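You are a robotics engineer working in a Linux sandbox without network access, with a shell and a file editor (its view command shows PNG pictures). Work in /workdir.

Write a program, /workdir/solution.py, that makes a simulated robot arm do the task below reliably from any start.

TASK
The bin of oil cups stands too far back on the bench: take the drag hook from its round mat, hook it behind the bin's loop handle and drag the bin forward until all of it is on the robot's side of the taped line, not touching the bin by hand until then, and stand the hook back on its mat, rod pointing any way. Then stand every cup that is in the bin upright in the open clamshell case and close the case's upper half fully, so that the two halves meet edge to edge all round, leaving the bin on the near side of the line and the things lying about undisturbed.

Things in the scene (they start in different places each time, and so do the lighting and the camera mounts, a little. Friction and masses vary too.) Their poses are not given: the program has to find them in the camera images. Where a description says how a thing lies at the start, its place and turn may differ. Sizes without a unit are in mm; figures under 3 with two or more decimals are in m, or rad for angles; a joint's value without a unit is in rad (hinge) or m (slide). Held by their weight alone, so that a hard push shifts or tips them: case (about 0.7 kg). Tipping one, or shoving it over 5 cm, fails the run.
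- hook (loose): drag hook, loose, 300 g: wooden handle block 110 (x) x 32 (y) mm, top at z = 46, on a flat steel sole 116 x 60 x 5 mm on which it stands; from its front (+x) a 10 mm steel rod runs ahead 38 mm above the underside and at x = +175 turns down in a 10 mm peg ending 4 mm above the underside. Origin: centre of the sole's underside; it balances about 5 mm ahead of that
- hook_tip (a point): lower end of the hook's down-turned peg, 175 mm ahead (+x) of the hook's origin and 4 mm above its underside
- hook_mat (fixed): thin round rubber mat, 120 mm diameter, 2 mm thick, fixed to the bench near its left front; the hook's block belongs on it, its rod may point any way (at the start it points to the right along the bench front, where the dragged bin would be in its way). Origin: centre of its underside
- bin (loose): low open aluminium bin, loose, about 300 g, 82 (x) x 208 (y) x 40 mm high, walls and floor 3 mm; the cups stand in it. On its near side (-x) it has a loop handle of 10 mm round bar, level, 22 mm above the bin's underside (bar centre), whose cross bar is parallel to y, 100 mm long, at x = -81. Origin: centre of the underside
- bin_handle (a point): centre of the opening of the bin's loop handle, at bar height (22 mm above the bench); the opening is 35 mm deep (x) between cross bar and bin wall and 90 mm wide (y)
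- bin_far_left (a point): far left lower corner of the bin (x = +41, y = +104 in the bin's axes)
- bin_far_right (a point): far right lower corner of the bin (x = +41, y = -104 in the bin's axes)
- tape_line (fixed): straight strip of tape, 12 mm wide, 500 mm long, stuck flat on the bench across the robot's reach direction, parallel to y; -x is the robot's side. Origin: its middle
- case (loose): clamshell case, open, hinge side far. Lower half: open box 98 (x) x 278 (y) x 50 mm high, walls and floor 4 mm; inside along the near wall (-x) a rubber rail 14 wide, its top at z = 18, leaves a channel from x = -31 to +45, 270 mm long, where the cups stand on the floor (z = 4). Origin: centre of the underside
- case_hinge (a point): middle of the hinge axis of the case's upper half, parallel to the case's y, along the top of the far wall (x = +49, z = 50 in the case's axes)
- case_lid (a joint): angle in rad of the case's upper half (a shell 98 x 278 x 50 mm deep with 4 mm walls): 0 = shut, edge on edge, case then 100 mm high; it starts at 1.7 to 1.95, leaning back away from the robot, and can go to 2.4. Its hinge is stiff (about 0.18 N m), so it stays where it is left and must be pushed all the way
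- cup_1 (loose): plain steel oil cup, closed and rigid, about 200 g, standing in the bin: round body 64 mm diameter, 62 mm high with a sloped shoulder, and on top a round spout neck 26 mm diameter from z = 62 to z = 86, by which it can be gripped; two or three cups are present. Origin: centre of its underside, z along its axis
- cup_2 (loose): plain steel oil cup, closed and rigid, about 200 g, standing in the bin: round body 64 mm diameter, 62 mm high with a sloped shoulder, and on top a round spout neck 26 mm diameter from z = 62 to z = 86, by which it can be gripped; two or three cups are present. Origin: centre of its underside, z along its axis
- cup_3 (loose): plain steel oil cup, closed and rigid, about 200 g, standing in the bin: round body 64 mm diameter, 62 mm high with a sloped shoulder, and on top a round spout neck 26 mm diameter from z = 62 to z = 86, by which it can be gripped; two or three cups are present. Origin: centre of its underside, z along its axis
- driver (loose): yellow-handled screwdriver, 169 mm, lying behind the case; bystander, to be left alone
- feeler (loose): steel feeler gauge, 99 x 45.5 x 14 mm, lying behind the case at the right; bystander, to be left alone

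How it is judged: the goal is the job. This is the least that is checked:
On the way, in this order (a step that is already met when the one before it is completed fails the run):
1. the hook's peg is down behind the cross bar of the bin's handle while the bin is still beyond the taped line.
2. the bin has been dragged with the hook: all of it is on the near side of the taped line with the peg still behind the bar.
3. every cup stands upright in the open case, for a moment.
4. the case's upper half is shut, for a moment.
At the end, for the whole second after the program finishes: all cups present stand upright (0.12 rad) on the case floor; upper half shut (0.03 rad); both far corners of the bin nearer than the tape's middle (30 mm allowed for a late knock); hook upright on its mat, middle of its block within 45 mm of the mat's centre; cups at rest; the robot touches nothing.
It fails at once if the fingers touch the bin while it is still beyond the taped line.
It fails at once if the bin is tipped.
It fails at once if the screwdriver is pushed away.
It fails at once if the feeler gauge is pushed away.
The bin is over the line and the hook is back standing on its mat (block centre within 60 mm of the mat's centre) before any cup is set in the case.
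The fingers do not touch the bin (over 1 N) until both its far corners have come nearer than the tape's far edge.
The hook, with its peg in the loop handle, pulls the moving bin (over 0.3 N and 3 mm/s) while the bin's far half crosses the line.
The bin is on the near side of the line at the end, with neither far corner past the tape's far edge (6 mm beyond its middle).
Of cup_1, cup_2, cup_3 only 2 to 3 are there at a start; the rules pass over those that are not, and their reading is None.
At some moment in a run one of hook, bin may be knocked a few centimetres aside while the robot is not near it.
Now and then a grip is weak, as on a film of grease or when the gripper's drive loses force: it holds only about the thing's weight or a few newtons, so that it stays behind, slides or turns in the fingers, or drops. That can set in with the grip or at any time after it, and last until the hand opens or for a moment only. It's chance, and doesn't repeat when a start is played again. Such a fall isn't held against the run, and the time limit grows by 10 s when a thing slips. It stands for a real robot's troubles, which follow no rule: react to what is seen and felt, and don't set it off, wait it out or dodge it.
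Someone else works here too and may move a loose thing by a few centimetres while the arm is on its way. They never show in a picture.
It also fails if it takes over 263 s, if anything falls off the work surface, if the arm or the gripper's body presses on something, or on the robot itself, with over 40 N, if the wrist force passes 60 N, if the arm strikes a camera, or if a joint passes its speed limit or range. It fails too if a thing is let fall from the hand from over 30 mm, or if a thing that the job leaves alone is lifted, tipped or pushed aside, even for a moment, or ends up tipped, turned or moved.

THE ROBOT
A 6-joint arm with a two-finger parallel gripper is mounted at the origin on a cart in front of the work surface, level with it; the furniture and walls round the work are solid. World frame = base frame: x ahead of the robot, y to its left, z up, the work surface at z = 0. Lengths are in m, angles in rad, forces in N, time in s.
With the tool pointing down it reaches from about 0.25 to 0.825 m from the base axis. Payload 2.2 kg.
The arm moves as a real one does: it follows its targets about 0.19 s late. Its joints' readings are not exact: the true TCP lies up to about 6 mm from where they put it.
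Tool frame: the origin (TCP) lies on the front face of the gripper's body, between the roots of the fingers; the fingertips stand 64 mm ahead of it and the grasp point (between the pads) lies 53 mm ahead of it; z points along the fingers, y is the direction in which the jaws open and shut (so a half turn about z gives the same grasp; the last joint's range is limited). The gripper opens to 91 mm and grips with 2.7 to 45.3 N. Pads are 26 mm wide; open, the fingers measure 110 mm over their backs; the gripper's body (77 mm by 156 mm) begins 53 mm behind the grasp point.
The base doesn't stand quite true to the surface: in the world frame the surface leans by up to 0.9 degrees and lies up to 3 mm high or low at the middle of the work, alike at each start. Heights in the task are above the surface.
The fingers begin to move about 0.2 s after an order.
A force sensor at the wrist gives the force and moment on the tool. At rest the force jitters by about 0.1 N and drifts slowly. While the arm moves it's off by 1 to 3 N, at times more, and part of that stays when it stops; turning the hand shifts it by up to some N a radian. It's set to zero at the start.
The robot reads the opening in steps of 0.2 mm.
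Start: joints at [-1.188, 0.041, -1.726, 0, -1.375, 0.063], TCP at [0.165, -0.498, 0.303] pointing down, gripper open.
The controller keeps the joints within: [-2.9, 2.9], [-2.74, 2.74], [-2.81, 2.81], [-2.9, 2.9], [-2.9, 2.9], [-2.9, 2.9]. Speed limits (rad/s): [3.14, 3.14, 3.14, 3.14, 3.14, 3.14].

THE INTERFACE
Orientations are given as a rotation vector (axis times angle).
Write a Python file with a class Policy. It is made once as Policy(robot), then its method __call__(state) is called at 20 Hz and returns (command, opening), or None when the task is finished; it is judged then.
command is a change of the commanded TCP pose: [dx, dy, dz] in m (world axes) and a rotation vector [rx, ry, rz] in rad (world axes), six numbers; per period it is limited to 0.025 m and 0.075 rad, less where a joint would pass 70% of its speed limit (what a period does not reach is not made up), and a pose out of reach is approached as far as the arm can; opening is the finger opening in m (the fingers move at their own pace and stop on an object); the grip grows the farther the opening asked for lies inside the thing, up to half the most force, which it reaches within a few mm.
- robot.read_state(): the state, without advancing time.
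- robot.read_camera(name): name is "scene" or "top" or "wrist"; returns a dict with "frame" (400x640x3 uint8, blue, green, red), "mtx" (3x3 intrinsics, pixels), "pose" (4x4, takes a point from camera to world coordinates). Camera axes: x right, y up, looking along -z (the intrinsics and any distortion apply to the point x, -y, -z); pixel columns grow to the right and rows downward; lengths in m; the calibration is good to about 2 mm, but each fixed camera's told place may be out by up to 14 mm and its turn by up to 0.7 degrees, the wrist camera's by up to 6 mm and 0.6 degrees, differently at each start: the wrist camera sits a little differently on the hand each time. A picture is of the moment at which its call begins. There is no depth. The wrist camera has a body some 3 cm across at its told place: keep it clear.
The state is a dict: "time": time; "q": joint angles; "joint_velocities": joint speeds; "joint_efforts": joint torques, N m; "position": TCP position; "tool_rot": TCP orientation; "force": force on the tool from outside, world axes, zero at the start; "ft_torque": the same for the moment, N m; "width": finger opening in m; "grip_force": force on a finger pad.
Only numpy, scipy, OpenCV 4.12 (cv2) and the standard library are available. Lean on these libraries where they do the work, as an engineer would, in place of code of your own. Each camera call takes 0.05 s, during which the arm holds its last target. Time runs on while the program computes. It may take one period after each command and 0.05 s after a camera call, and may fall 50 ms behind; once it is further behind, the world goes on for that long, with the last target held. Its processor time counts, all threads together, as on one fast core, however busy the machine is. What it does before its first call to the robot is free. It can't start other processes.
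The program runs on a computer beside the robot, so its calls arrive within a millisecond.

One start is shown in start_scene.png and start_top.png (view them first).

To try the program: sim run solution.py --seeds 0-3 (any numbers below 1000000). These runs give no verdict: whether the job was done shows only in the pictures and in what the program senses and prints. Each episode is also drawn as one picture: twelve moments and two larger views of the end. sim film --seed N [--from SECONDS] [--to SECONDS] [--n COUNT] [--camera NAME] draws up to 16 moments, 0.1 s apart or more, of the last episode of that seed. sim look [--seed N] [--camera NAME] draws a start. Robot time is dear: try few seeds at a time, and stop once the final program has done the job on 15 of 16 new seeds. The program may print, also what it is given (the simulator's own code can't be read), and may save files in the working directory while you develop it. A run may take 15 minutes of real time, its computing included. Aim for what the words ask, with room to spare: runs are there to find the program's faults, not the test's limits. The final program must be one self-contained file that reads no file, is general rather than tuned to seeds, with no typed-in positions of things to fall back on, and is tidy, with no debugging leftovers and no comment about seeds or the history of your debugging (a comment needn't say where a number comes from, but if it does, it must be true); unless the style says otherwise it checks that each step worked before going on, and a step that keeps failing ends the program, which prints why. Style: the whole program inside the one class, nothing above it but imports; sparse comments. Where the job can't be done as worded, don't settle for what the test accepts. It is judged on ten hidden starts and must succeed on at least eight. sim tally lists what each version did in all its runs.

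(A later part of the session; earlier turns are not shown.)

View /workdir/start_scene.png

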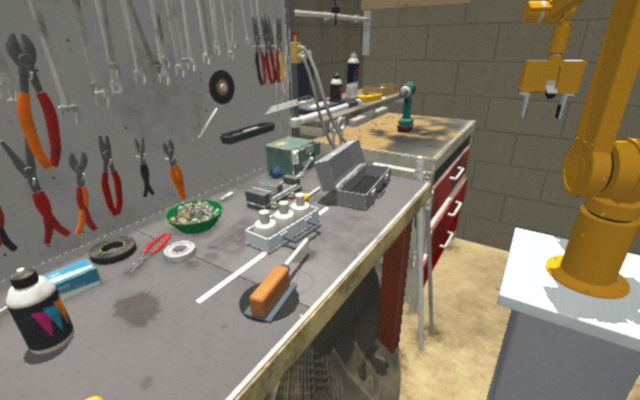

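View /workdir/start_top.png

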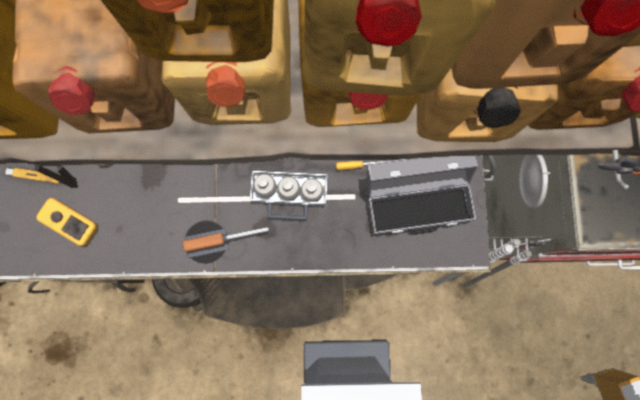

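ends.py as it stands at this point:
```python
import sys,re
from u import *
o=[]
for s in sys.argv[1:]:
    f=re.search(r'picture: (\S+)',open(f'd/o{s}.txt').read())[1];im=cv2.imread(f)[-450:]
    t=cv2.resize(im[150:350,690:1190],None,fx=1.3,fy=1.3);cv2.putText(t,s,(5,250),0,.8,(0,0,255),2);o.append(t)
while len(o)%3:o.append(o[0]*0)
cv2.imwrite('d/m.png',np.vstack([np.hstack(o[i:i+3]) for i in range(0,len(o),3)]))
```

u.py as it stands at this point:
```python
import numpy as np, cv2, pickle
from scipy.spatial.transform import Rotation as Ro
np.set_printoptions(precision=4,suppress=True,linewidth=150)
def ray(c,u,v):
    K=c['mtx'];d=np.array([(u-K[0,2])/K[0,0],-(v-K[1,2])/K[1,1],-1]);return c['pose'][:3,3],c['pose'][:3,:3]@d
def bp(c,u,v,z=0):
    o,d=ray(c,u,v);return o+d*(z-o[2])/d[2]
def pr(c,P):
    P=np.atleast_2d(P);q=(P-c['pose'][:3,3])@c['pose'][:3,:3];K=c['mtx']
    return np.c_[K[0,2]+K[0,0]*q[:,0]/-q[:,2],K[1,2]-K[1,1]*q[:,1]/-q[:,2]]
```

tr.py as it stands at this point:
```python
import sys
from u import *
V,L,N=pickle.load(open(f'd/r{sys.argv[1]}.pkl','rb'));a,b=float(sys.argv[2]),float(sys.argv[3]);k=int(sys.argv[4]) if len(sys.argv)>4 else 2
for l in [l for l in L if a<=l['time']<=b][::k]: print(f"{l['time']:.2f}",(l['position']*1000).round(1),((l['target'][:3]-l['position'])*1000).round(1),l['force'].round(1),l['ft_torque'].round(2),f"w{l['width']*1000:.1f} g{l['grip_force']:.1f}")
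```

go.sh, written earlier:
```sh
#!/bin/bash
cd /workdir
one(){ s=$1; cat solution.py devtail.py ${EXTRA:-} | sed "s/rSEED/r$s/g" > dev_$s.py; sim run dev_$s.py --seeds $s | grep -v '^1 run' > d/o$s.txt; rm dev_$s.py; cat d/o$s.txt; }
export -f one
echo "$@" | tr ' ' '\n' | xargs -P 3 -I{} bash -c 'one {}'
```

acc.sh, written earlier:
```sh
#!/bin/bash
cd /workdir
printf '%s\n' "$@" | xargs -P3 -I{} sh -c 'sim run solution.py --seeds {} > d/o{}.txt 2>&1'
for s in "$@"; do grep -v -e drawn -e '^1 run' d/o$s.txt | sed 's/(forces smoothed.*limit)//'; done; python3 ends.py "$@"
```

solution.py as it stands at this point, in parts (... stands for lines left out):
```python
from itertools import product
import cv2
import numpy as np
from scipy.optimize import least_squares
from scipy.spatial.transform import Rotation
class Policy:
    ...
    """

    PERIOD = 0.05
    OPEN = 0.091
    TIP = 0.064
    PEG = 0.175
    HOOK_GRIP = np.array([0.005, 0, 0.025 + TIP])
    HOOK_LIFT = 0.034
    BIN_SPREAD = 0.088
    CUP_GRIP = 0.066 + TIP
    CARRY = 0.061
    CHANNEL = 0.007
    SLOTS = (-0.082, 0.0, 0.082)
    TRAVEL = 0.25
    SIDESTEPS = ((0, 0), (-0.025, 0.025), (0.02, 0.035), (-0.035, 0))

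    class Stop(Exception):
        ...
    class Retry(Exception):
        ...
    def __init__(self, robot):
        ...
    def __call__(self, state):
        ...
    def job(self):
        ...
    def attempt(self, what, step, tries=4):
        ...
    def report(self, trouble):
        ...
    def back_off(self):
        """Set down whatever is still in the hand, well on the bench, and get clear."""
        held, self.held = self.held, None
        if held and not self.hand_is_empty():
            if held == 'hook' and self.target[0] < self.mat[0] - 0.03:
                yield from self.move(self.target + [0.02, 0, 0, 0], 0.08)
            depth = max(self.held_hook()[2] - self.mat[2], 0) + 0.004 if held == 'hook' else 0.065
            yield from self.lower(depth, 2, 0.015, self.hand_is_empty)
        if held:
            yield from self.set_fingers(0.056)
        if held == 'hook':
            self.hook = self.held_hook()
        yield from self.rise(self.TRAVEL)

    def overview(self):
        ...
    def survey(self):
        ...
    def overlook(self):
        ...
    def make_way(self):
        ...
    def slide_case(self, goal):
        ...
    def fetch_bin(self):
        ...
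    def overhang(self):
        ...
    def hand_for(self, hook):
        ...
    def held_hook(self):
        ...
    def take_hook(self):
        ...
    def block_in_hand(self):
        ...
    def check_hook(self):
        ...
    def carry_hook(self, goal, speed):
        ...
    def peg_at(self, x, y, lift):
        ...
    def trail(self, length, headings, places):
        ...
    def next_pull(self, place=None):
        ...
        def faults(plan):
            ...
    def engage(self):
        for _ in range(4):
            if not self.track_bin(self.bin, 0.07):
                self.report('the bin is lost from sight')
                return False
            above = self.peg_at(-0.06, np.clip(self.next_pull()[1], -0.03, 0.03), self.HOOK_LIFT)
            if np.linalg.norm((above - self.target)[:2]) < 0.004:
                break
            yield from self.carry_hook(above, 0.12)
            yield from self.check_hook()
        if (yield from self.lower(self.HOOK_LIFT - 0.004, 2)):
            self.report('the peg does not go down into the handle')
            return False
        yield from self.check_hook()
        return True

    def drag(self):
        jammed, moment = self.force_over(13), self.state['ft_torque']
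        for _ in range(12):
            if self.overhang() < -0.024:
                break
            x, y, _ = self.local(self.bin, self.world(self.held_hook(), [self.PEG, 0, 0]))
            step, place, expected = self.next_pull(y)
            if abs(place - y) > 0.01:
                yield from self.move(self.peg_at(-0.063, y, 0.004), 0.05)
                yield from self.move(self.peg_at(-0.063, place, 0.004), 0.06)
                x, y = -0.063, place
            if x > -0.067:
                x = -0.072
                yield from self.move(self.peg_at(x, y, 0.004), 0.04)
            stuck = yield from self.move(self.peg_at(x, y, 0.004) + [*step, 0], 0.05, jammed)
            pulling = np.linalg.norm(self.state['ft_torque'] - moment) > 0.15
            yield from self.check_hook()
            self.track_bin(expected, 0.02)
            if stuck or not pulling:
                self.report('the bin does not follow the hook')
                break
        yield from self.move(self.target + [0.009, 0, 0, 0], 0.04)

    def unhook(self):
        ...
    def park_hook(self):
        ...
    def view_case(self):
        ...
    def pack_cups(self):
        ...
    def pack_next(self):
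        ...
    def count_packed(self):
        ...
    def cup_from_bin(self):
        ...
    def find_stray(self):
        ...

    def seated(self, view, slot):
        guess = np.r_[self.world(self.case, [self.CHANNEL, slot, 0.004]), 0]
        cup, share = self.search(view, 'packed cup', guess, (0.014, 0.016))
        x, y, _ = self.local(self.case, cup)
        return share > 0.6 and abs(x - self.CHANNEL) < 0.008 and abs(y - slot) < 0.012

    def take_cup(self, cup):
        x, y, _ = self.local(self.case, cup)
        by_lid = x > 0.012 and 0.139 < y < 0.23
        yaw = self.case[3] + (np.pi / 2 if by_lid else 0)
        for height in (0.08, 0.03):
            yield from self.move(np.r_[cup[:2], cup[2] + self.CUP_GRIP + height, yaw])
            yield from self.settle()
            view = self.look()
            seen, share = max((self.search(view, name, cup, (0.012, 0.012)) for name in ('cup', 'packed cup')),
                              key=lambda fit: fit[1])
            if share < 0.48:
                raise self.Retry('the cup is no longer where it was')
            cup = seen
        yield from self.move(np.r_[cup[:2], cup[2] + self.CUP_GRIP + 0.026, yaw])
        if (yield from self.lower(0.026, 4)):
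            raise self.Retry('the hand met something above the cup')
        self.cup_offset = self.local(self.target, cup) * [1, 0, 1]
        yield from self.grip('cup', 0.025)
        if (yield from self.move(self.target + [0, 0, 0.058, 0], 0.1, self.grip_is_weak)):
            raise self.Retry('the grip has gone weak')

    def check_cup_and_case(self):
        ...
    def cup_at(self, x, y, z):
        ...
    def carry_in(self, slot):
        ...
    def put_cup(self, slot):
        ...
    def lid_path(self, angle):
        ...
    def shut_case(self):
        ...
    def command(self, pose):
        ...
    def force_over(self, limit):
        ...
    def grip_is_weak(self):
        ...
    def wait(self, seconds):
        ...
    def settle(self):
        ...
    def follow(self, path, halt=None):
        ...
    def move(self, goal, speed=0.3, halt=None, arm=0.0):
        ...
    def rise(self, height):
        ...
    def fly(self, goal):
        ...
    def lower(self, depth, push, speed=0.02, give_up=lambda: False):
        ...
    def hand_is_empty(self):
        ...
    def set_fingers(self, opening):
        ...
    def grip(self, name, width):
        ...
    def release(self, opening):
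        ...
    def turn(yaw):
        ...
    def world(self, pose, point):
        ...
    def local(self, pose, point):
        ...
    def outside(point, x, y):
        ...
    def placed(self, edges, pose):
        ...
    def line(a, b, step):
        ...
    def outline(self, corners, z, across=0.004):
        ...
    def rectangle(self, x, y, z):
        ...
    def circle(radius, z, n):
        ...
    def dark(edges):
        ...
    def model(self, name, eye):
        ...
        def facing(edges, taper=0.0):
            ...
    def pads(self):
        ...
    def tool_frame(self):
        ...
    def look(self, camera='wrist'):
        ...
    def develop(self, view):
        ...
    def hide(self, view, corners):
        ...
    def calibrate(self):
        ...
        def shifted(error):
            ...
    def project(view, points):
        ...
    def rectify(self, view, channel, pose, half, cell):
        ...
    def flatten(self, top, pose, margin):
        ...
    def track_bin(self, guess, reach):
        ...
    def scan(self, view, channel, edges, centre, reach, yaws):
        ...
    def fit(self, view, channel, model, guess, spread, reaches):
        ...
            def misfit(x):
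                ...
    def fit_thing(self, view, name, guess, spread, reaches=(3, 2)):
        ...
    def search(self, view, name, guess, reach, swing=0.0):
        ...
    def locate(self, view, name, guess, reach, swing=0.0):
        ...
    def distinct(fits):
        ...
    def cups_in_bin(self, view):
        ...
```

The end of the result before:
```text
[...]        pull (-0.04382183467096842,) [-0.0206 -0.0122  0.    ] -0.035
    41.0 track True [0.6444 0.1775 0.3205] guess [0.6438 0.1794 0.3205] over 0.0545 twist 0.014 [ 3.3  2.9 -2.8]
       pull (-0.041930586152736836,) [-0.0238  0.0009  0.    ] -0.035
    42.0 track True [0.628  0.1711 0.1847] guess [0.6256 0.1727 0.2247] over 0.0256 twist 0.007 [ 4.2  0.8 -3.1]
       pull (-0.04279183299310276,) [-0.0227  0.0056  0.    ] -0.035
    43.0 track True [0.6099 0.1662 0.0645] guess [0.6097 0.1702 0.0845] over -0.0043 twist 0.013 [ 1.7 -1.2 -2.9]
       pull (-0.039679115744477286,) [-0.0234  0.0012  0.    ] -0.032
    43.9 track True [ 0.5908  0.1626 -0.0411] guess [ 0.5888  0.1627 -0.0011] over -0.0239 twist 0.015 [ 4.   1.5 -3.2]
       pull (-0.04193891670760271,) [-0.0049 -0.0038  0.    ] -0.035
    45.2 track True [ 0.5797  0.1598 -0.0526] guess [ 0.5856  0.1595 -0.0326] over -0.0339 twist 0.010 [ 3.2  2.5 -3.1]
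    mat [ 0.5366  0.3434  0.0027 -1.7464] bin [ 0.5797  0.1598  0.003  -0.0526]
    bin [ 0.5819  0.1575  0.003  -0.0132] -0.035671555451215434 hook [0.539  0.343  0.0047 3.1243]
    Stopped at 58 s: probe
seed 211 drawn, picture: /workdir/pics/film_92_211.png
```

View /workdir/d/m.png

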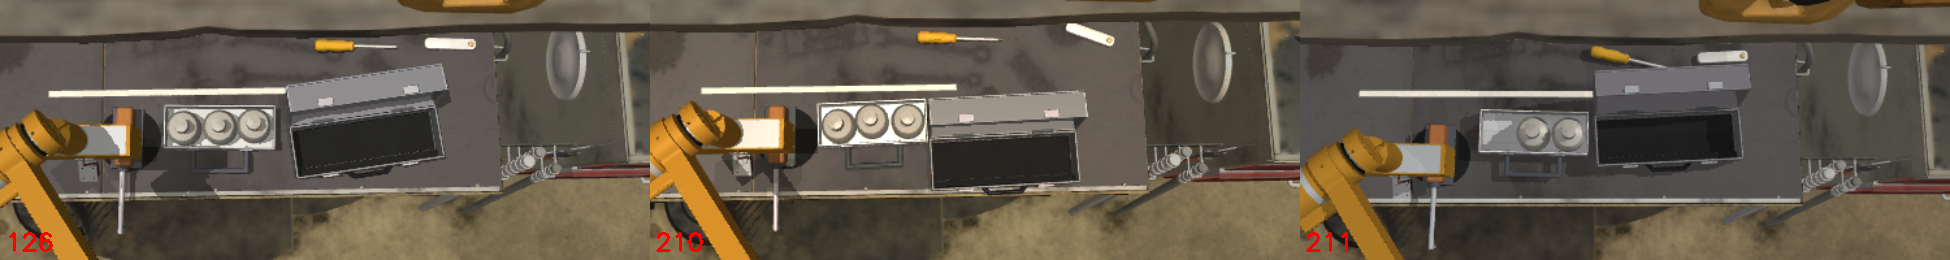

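```bash
cd /workdir; sed -i "s/^    BIN_SPREAD = 0.088$/    BIN_SPREAD = 0.088  # mean lever of the bin's friction about its middle/" solution.py; md5sum solution.py; ./acc.sh 210 140 141 142 143 144
```

View /workdir/d/m.png

```text
832c74313eb11941c93b340ef7475cde  solution.py
seed 210: ran (116.9 s, 2.85 s of it while the program computed)
  peaks : {'wrist_N': 9.88, 'joint_speed': 0.45}; upsets: ['case was moved 23 mm at 3.7 s', 'hook knocked at 60.5 s']
  printed:
    8 s: only 180 mm between mat and case
    82 s: packing a cup: the hand met something above the cup
    90 s: packing a cup: the hand met something above the cup
    98 s: packing a cup: the hand met something above the cup
    106 s: packing a cup: the hand met something above the cup
    115 s: packing a cup: the hand met something above the cup
    Stopped at 116 s: packing a cup keeps failing
seed 140: ran (91.48 s, 2.48 s of it while the program computed)
  peaks : {'wrist_N': 14.08, 'joint_speed': 0.39}; upsets: ['case was moved 17 mm at 3.5 s', 'bin knocked at 24.6 s']
seed 141: ran (104.94 s, 2.94 s of it while the program computed)
  peaks : {'wrist_N': 13.03, 'joint_speed': 0.39}; upsets: ['case was moved 33 mm at 3.6 s', 'bin knocked at 58.8 s']
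  printed:
    15 s: bringing the bin forward: the grip has gone weak
seed 142: ran (112.82 s, 2.33 s of it while the program computed)
  peaks : {'wrist_N': 13.74, 'joint_speed': 0.44}; upsets: ['hook knocked at 55.1 s']
seed 143: ran (145.89 s, 4.54 s of it while the program computed)
  peaks : {'wrist_N': 13.35, 'joint_speed': 0.41}; upsets: ['hook knocked at 40.0 s']
  printed:
    61 s: packing a cup: the cup has slipped from the fingers
    107 s: packing a cup: the cup has slipped from the fingers
seed 144: ran (93.27 s, 2.52 s of it while the program computed)
  peaks : {'wrist_N': 12.86, 'joint_speed': 0.37}; upsets: ['case was moved 30 mm at 3.1 s']
```

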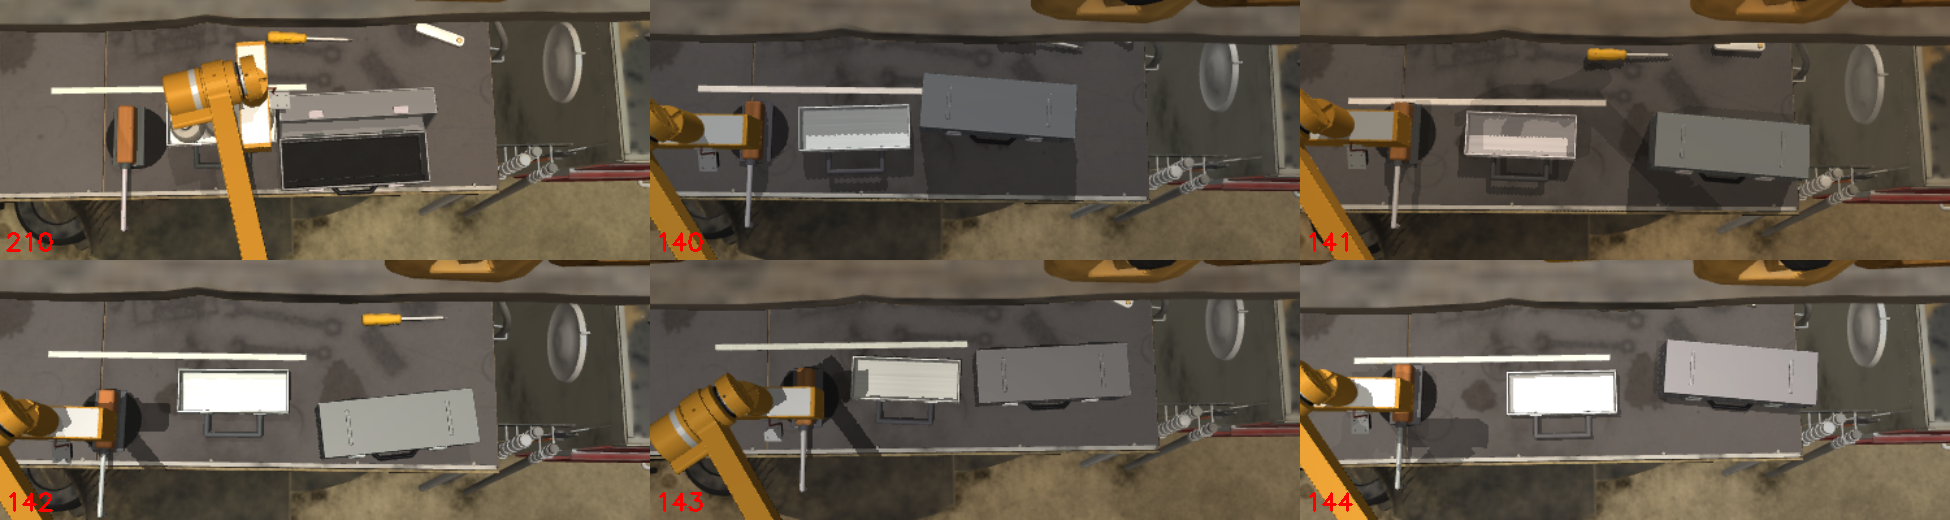

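```bash
cd /workdir; python3 - <<'E'
s=open('solution.py').read()
def rep(a,b):
    global s
    assert s.count(a)==1,a; s=s.replace(a,b)
rep('''    def take_cup(self, cup):
        x, y, _ = self.local(self.case, cup)
        by_lid = x > 0.012 and 0.139 < y < 0.23
        yaw = self.case[3] + (np.pi / 2 if by_lid else 0)
''','''    def take_cup(self, cup):
        """Beside the raised lid the hand turns its narrow side to it, and grips off centre if need be."""
        x, y, _ = self.local(self.case, cup)
        by_lid = x > 0.012 and 0.139 < y < 0.23
        yaw = self.case[3] + (np.pi / 2 if by_lid else 0)
        away = np.clip(0.187 - y, 0, 0.008) if by_lid else 0
''')
rep('''        yield from self.move(np.r_[cup[:2], cup[2] + self.CUP_GRIP + 0.026, yaw])
''','''        yield from self.move(np.r_[self.world(np.r_[cup[:3], yaw], [away, 0, self.CUP_GRIP + 0.026]), yaw])
''')
open('solution.py','w').write(s)
E
cat > st1.py <<'E'

class Policy(Policy):
    def take_cup(self,cup):
        print(self.state['time'],'cup local',self.local(self.case,cup))
        try: yield from super().take_cup(cup)
        finally: print(self.state['time'],'hand',self.local(self.case,self.state['position']),self.state['force'],self.state['ft_torque'],self.cup_offset)
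        if self.packed==0: self.first=1
    def attempt(self,w,s,t=4): return (yield from super().attempt(w,s,2 if 'cup' in w else t))
E
EXTRA=st1.py ./go.sh 210; python3 ends.py 210
```

```text
seed 210: ran (162.28 s, 3.58 s of it while the program computed)
  peaks (forces smoothed over 0.04 s; joint_speed as a share of its limit): {'wrist_N': 51.67, 'joint_speed': 0.44}; upsets: ['case was moved 23 mm at 3.8 s', 'hook knocked at 60.4 s']
  printed:
    8 s: only 180 mm between mat and case
    49 s: the bin does not follow the hook
    91.5833 cup local [0.0835 0.1811 0.0064]
    98.9167 hand [0.083  0.1857 0.1875] [-0.2294 -0.5363 -1.8437] [ 0.0467  0.0031 -0.0008] [-0.0059  0.     -0.13  ]
    112.5333 cup local [0.0883 0.2503 0.0061]
    118.1083 hand [0.087  0.2493 0.1875] [-0.3947  0.131  -1.999 ] [ 0.0369 -0.0055  0.0026] [ 0.    0.   -0.13]
    129.5917 cup local [0.0825 0.3141 0.0062]
    135.4 hand [0.0815 0.3131 0.1876] [-0.2284 -0.2685 -1.5445] [ 0.0181 -0.0044  0.0067] [ 0.    0.   -0.13]
seed 210 drawn, picture: /workdir/pics/film_100_210.png
```

```bash
cd /workdir; python3 - <<'E'
from u import *
V,L,N=pickle.load(open('d/r210.pkl','rb'))
for l in L:
    if np.linalg.norm(l['force'])>14: print(round(l['time'],2),l['position'],l['force'].round(1),l['ft_torque'].round(2),l['width'])
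for i,v in enumerate(V):
    r=[(n,p,round(sh,2)) for n,p,sh,g,a in v['fits'] if n in('bin','hook','case')]
    if r: print(i,round(v['t'],1),r)
E
python3 tr.py 210 46 50 3
```

```text
47.88 [0.4758 0.3052 0.0948] [-18.3  -5.5  13.7] [-0.9   3.65  0.57] 0.032
47.93 [0.4763 0.3054 0.0949] [-24.2  -7.9  20. ] [-1.3   4.79  0.54] 0.032
47.98 [0.4768 0.3055 0.095 ] [-28.8  -9.6  24.3] [-1.66  5.72  0.49] 0.032
48.03 [0.4771 0.3056 0.0951] [-32.8 -11.1  28. ] [-1.93  6.44  0.45] 0.0322
48.08 [0.4774 0.3056 0.0951] [-35.2 -11.6  30.4] [-2.05  6.96  0.42] 0.0322
48.13 [0.4776 0.3056 0.0951] [-36.8 -11.   31.5] [-1.9   7.31  0.37] 0.0322
48.18 [0.4776 0.3055 0.0951] [-38.2  -8.5  31.7] [-1.47  7.53  0.32] 0.0322
48.23 [0.4777 0.3053 0.0951] [-39.8  -5.2  32.7] [-0.87  7.8   0.23] 0.0322
48.28 [0.4779 0.3051 0.095 ] [-41.1  -1.8  33. ] [-0.23  8.03  0.15] 0.0324
48.33 [0.4784 0.3045 0.0949] [-35.5   3.2  23.9] [0.54 6.92 0.19] 0.0324
48.38 [0.4788 0.3039 0.0948] [-33.7   5.2  21.2] [0.91 6.57 0.19] 0.0324
48.43 [0.4789 0.3038 0.0948] [-33.9   5.5  21.9] [0.95 6.59 0.19] 0.0324
48.48 [0.479  0.3037 0.095 ] [-33.2   3.9  17.6] [0.65 6.55 0.23] 0.0324
48.53 [0.4791 0.3036 0.095 ] [-30.7   3.7  15.2] [0.67 6.09 0.28] 0.0324
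48.58 [0.4788 0.3034 0.095 ] [-27.8   5.8  12.7] [1.   5.55 0.31] 0.0324
48.63 [0.4785 0.3032 0.0949] [-25.1   7.5   9.3] [1.32 4.91 0.37] 0.0324
48.68 [0.4782 0.3029 0.0948] [-21.4   7.    6.7] [1.2  4.14 0.39] 0.0324
48.73 [0.478  0.3025 0.0949] [-17.9   5.6   4.6] [1.04 3.47 0.37] 0.0324
48.78 [0.4778 0.3023 0.0949] [-14.9   4.5   4. ] [0.83 2.93 0.37] 0.0324
49.48 [0.4771 0.3026 0.0944] [-14.8  -5.9  13.2] [-1.04  2.77  0.55] 0.0324
49.53 [0.4772 0.3027 0.0944] [-18.1  -4.8  14.8] [-0.85  3.39  0.46] 0.0324
49.58 [0.4774 0.3028 0.0945] [-20.2  -4.8  16.4] [-0.87  3.84  0.4 ] 0.0324
49.63 [0.4776 0.3029 0.0945] [-21.1  -4.8  16.2] [-0.89  4.03  0.35] 0.0324
49.68 [0.4777 0.303  0.0946] [-20.6  -4.4  13.8] [-0.82  3.99  0.33] 0.0324
49.73 [0.4777 0.303  0.0947] [-19.   -3.8  10. ] [-0.66  3.76  0.32] 0.0324
49.78 [0.4778 0.303  0.0947] [-17.2  -2.8   6.3] [-0.44  3.43  0.32] 0.0324
49.83 [0.4778 0.303  0.0948] [-14.9  -1.4   1.4] [-0.19  3.02  0.3 ] 0.0324
108.14 [ 0.5268 -0.1622  0.1354] [-0.9  4.6 13.8] [ 0.92  0.3  -0.02] 0.0244
108.19 [ 0.5267 -0.1622  0.1354] [-0.9  4.8 13.8] [ 0.93  0.29 -0.02] 0.0244
108.24 [ 0.5268 -0.1622  0.1354] [-1.2  4.6 13.6] [ 0.92  0.29 -0.01] 0.0244
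108.29 [ 0.5267 -0.1622  0.1354] [-1.2  4.5 13.7] [ 0.93  0.29 -0.02] 0.0244
125.28 [ 0.5165 -0.0806  0.135 ] [-3.8  0.9 15.8] [ 0.21  0.72 -0.  ] 0.0244
125.33 [ 0.5166 -0.0806  0.135 ] [-4.1  0.9 16.4] [0.2  0.77 0.  ] 0.0244
125.38 [ 0.5166 -0.0806  0.135 ] [-4.   0.9 16.3] [0.2  0.77 0.  ] 0.0244
125.43 [ 0.5166 -0.0806  0.135 ] [-4.   0.9 16.2] [0.2  0.76 0.  ] 0.0244
125.48 [ 0.5166 -0.0806  0.135 ] [-4.1  0.9 16.5] [0.19 0.77 0.  ] 0.0244
142.22 [0.5124 0.0013 0.1351] [-4.   3.2 14.3] [0.55 0.64 0.01] 0.0244
142.28 [0.5125 0.0012 0.1351] [-4.6  3.  15.6] [0.52 0.77 0.  ] 0.0244
142.32 [0.5125 0.0013 0.135 ] [-4.4  3.1 15.6] [0.53 0.77 0.01] 0.0244
142.38 [0.5125 0.0013 0.1351] [-4.4  3.1 15.6] [0.52 0.76 0.  ] 0.0244
142.43 [0.5125 0.0013 0.1351] [-4.6  2.7 15.6] [0.52 0.77 0.  ] 0.0244
157.03 [ 0.4929 -0.0821  0.1646] [-5.5  0.9 12.8] [0.25 1.01 0.03] 0.0004
157.07 [ 0.4929 -0.0821  0.1646] [-5.5  0.8 12.9] [0.26 1.01 0.03] 0.0004
157.12 [ 0.4929 -0.0821  0.1647] [-5.6  0.8 13.1] [0.26 1.01 0.03] 0.0004
157.18 [ 0.4929 -0.0821  0.1646] [-5.3  1.8 13. ] [0.43 0.99 0.03] 0.0004
1 0.3 [('case', array([ 0.5243, -0.0625,  0.    ,  0.0297]), np.float64(0.92)), ('hook', array([ 0.568 ,  0.3414,  0.0029, -1.808 ]), np.float64(0.93))]
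2 4.3 [('case', array([ 0.5095, -0.0463, -0.0002,  0.0415]), np.float64(0.94))]
3 6.0 [('bin', array([0.7011, 0.2344, 0.0033, 0.0843]), np.float64(0.93))]
5 10.1 [('case', array([ 0.5094, -0.0463, -0.0005,  0.0421]), np.float64(0.93))]
6 18.6 [('case', array([ 0.508 , -0.0811, -0.0011,  0.0523]), np.float64(0.92))]
7 21.0 [('bin', array([ 0.7011,  0.2344, -0.001 ,  0.0843]), np.float64(0.87))]
9 23.3 [('hook', array([ 0.5671,  0.338 ,  0.0029, -1.7979]), np.float64(0.98))]
10 24.9 [('hook', array([ 0.5666,  0.3351,  0.0029, -1.8091]), np.float64(0.75))]
35 60.8 [('bin', array([ 0.6045,  0.1724, -0.0015,  0.1581]), np.float64(0.83))]
37 62.0 [('hook', array([0.5732, 0.4189, 0.0029, 3.1032]), np.float64(0.7))]
38 63.8 [('hook', array([0.5705, 0.4175, 0.0029, 3.1125]), np.float64(0.73))]
51 89.1 [('bin', array([ 0.5824,  0.1726, -0.0014,  0.0357]), np.float64(0.88))]
53 90.1 [('hook', array([0.562 , 0.3546, 0.0029, 3.1445]), np.float64(0.82))]
54 91.6 [('bin', array([0.5817, 0.1732, 0.0023, 0.0374]), np.float64(0.97))]
57 101.2 [('case', array([ 0.5677, -0.0316, -0.0095,  0.056 ]), np.float64(0.31))]
58 104.6 [('case', array([ 0.508 , -0.0811, -0.0003,  0.0523]), np.float64(0.78))]
59 110.7 [('case', array([ 0.5089, -0.081 , -0.0009,  0.0546]), np.float64(0.94))]
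60 112.5 [('bin', array([0.5816, 0.1732, 0.0022, 0.0365]), np.float64(0.99))]
63 119.1 [('case', array([ 0.568 , -0.0311, -0.0081,  0.0556]), np.float64(0.32))]
64 121.7 [('case', array([ 0.5089, -0.081 , -0.0009,  0.0546]), np.float64(0.91))]
65 127.7 [('case', array([ 0.5091, -0.0809, -0.0009,  0.0537]), np.float64(0.93))]
66 129.6 [('bin', array([0.5814, 0.1723, 0.0023, 0.049 ]), np.float64(0.97))]
69 136.8 [('case', array([ 0.5703, -0.0437, -0.0006,  0.0551]), np.float64(0.36))]
70 138.8 [('case', array([ 0.5091, -0.0809, -0.0018,  0.0537]), np.float64(0.9))]
71 144.9 [('case', array([ 0.5095, -0.0809, -0.0008,  0.0546]), np.float64(0.94))]
72 145.4 [('case', array([ 0.5095, -0.0809, -0.0009,  0.0527]), np.float64(0.92))]
73 159.8 [('bin', array([ 0.5814,  0.1723, -0.0015,  0.049 ]), np.float64(0.87))]
75 160.8 [('hook', array([0.5622, 0.3545, 0.0029, 3.1431]), np.float64(0.76))]
46.03 [502.4 304.6  96.3] [-3.4 -2.1 -0.4] [-0.2 -0.1 -1.4] [ 0.21 -0.02 -0.  ] w32.0 g22.6
46.18 [501.  302.3  96.3] [-6.8 -0.8 -0.4] [ 0.4  0.  -2.3] [ 0.12 -0.07 -0.02] w32.0 g22.6
46.33 [497.4 299.9  96.4] [-5.1  1.7 -0.5] [-0.2  0.  -2.4] [ 0.06 -0.01 -0.01] w32.0 g22.6
46.48 [494.6 299.3  96.4] [-7.6  2.6 -0.5] [-0.1 -0.5 -2.9] [ 0.03 -0.    0.  ] w32.0 g22.6
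46.63 [490.3 300.5  96.5] [-10.6   2.   -0.7] [ 0.3 -0.4 -3.1] [-0.01 -0.12  0.12] w32.0 g22.6
46.78 [485.1 301.8  97.4] [-11.8   1.2  -1.5] [ 3.8  0.3 -3.3] [ 0.27 -0.69  0.59] w32.0 g22.7
46.93 [477.7 302.4  97.2] [-7.   0.8 -1.3] [ 3.   0.1 -3.5] [ 0.24 -0.66  0.59] w32.0 g22.7
47.08 [472.8 302.7  97.1] [-2.2  0.5 -1.2] [ 3.6  0.1 -3.5] [ 0.22 -0.67  0.6 ] w32.0 g22.7
47.23 [471.5 302.7  97. ] [-0.5  0.5 -1.1] [ 3.6  0.2 -3.2] [ 0.23 -0.73  0.64] w32.0 g22.7
47.48 [471.2 302.8  96.9] [ 4.2  1.4 -1. ] [ 3.6  0.1 -2.9] [ 0.12 -0.76  0.63] w32.0 g22.7
47.63 [471.1 303.   96.7] [11.1  2.9 -0.9] [ 3.8  0.8 -2.1] [ 0.22 -0.81  0.73] w32.0 g22.7
47.78 [474.5 304.9  95.5] [14.1  2.5  0.4] [-4.8 -1.3  0.4] [-0.25  0.88  0.14] w32.0 g22.6
47.93 [476.3 305.4  94.9] [15.1  2.7  1. ] [-24.2  -7.9  20. ] [-1.3   4.79  0.54] w32.0 g22.7
48.08 [477.4 305.6  95.1] [14.7 -2.7  0.8] [-35.2 -11.6  30.4] [-2.05  6.96  0.42] w32.2 g22.7
48.23 [477.7 305.3  95.1] [15.1 -7.6  0.8] [-39.8  -5.2  32.7] [-0.87  7.8   0.23] w32.2 g22.6
48.38 [478.8 303.9  94.8] [10.5 -6.7  1. ] [-33.7   5.2  21.2] [0.91 6.57 0.19] w32.4 g22.7
48.53 [479.1 303.6  95. ] [ 5.3 -7.   0.9] [-30.7   3.7  15.2] [0.67 6.09 0.28] w32.4 g22.8
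48.68 [478.2 302.9  94.8] [0. 0. 0.] [-21.4   7.    6.7] [1.2  4.14 0.39] w32.4 g22.8
48.83 [477.6 302.3  94.8] [0.6 0.6 0. ] [-11.5   1.1   3. ] [0.25 2.24 0.46] w32.4 g22.7
48.98 [477.  302.4  94.6] [1.2 0.4 0.3] [-7.3 -2.3  2.4] [-0.38  1.42  0.57] w32.4 g22.8
49.23 [476.9 302.5  94.6] [4.8 0.4 0.3] [-6.9 -2.5  2.4] [-0.44  1.32  0.65] w32.4 g22.9
49.38 [477.  302.4  94.6] [9.7 0.4 0.3] [-6.9 -2.7  2.5] [-0.43  1.32  0.65] w32.4 g22.9
49.53 [477.2 302.7  94.4] [10.   0.2  1.6] [-18.1  -4.8  14.8] [-0.85  3.39  0.46] w32.4 g22.7
49.68 [477.7 303.   94.6] [ 9.5 -0.1  6.4] [-20.6  -4.4  13.8] [-0.82  3.99  0.33] w32.4 g22.7
49.83 [477.8 303.   94.8] [ 9.4 -0.1 13.8] [-14.9  -1.4   1.4] [-0.19  3.02  0.3 ] w32.4 g22.6
49.98 [478.1 302.5  96.3] [ 9.1  0.4 20.9] [-6.6 -1.4 -7.1] [-0.12  1.45  0.3 ] w32.4 g22.5
```

```bash
cd /workdir; python3 - <<'E'
s=open('solution.py').read()
def rep(a,b):
    global s
    assert s.count(a)==1,a; s=s.replace(a,b)
i=s.index("            if abs(place - y) > 0.01:");j=s.index("            pulling = ")
s=s[:i]+'''            goals = []
            if abs(place - y) > 0.01:
                goals = [self.peg_at(-0.063, at, self.DRAG_LIFT + 0.005) for at in (y, place)]
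                x, y = -0.063, place
            if x > -0.067:
                x = -0.072
                goals.append(self.peg_at(x, y, self.DRAG_LIFT))
            for goal in goals + [self.peg_at(x, y, self.DRAG_LIFT) + [*step, 0]]:
                stuck = yield from self.move(goal, 0.05, jammed)
                if stuck:
                    break
'''+s[j:]
rep("yield from self.move(self.target + [0.009, 0, 0, 0], 0.04)","yield from self.move(self.target + [0.009, 0, 0.005, 0], 0.04, self.force_over(15))")
rep("self.lower(self.HOOK_LIFT - 0.004, 2)","self.lower(self.HOOK_LIFT - self.DRAG_LIFT, 2)")
rep("    HOOK_LIFT = 0.034\n","    HOOK_LIFT = 0.034\n    DRAG_LIFT = 0.007\n")
rep("yield from self.move(self.target + [0.02, 0, 0, 0], 0.08)","yield from self.move(self.target + [0.02, 0, 0.004, 0], 0.05, self.force_over(12))")
open('solution.py','w').write(s)
E
sed -n '/def drag/,/def park_hook/p' solution.py; awk 'length>120{print FILENAME": "FNR}' solution.py; md5sum solution.py; ./acc.sh 210 150 151 152 153 154
```

View /workdir/d/m.png

```text
    def drag(self):
        jammed, moment = self.force_over(13), self.state['ft_torque']
        for _ in range(12):
            if self.overhang() < -0.024:
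                break
            x, y, _ = self.local(self.bin, self.world(self.held_hook(), [self.PEG, 0, 0]))
            step, place, expected = self.next_pull(y)
            goals = []
            if abs(place - y) > 0.01:
                goals = [self.peg_at(-0.063, at, self.DRAG_LIFT + 0.005) for at in (y, place)]
                x, y = -0.063, place
            if x > -0.067:
                x = -0.072
                goals.append(self.peg_at(x, y, self.DRAG_LIFT))
            for goal in goals + [self.peg_at(x, y, self.DRAG_LIFT) + [*step, 0]]:
                stuck = yield from self.move(goal, 0.05, jammed)
                if stuck:
                    break
            pulling = np.linalg.norm(self.state['ft_torque'] - moment) > 0.15
            yield from self.check_hook()
            self.track_bin(expected, 0.02)
            if stuck or not pulling:
                self.report('the bin does not follow the hook')
                break
        yield from self.move(self.target + [0.009, 0, 0.005, 0], 0.04, self.force_over(15))

    def unhook(self):
        """Lift the peg and swing it slowly out over the bar."""
        lift = self.mat[2] + 0.002 + self.HOOK_LIFT + 0.008 - self.held_hook()[2]
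        yield from self.move(self.target + [0, 0, lift, 0], 0.06)
        yield from self.check_hook()
        yield from self.carry_hook(self.target - [0, 0, 0, 0.3], 0.05)

    def park_hook(self):
05ee6a26a47cdea57d3ebae772298938  solution.py
seed 210: ran (146.74 s, 3.44 s of it while the program computed)
  peaks : {'wrist_N': 17.31, 'joint_speed': 0.43}; upsets: ['case was moved 23 mm at 3.8 s', 'hook knocked at 60.2 s']
  printed:
    8 s: only 180 mm between mat and case
seed 150: ran (113.58 s, 3.03 s of it while the program computed)
  peaks : {'wrist_N': 15.37, 'joint_speed': 0.44}
seed 151: ran (139.02 s, 3.22 s of it while the program computed)
  peaks : {'wrist_N': 14.36, 'joint_speed': 0.45}; upsets: ['hook knocked at 40.0 s']
  printed:
    63 s: packing a cup: the fingers have no proper hold of the cup
seed 152: ran (92.36 s, 2.31 s of it while the program computed)
  peaks : {'wrist_N': 14.78, 'joint_speed': 0.38}; upsets: ['case was moved 19 mm at 3.1 s']
seed 153: ran (111.0 s, 2.95 s of it while the program computed)
  peaks : {'wrist_N': 12.66, 'joint_speed': 0.37}; upsets: ['case was moved 26 mm at 3.2 s', 'bin knocked at 34.5 s']
seed 154: ran (92.72 s, 2.52 s of it while the program computed)
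  peaks : {'wrist_N': 12.25, 'joint_speed': 0.38}
```

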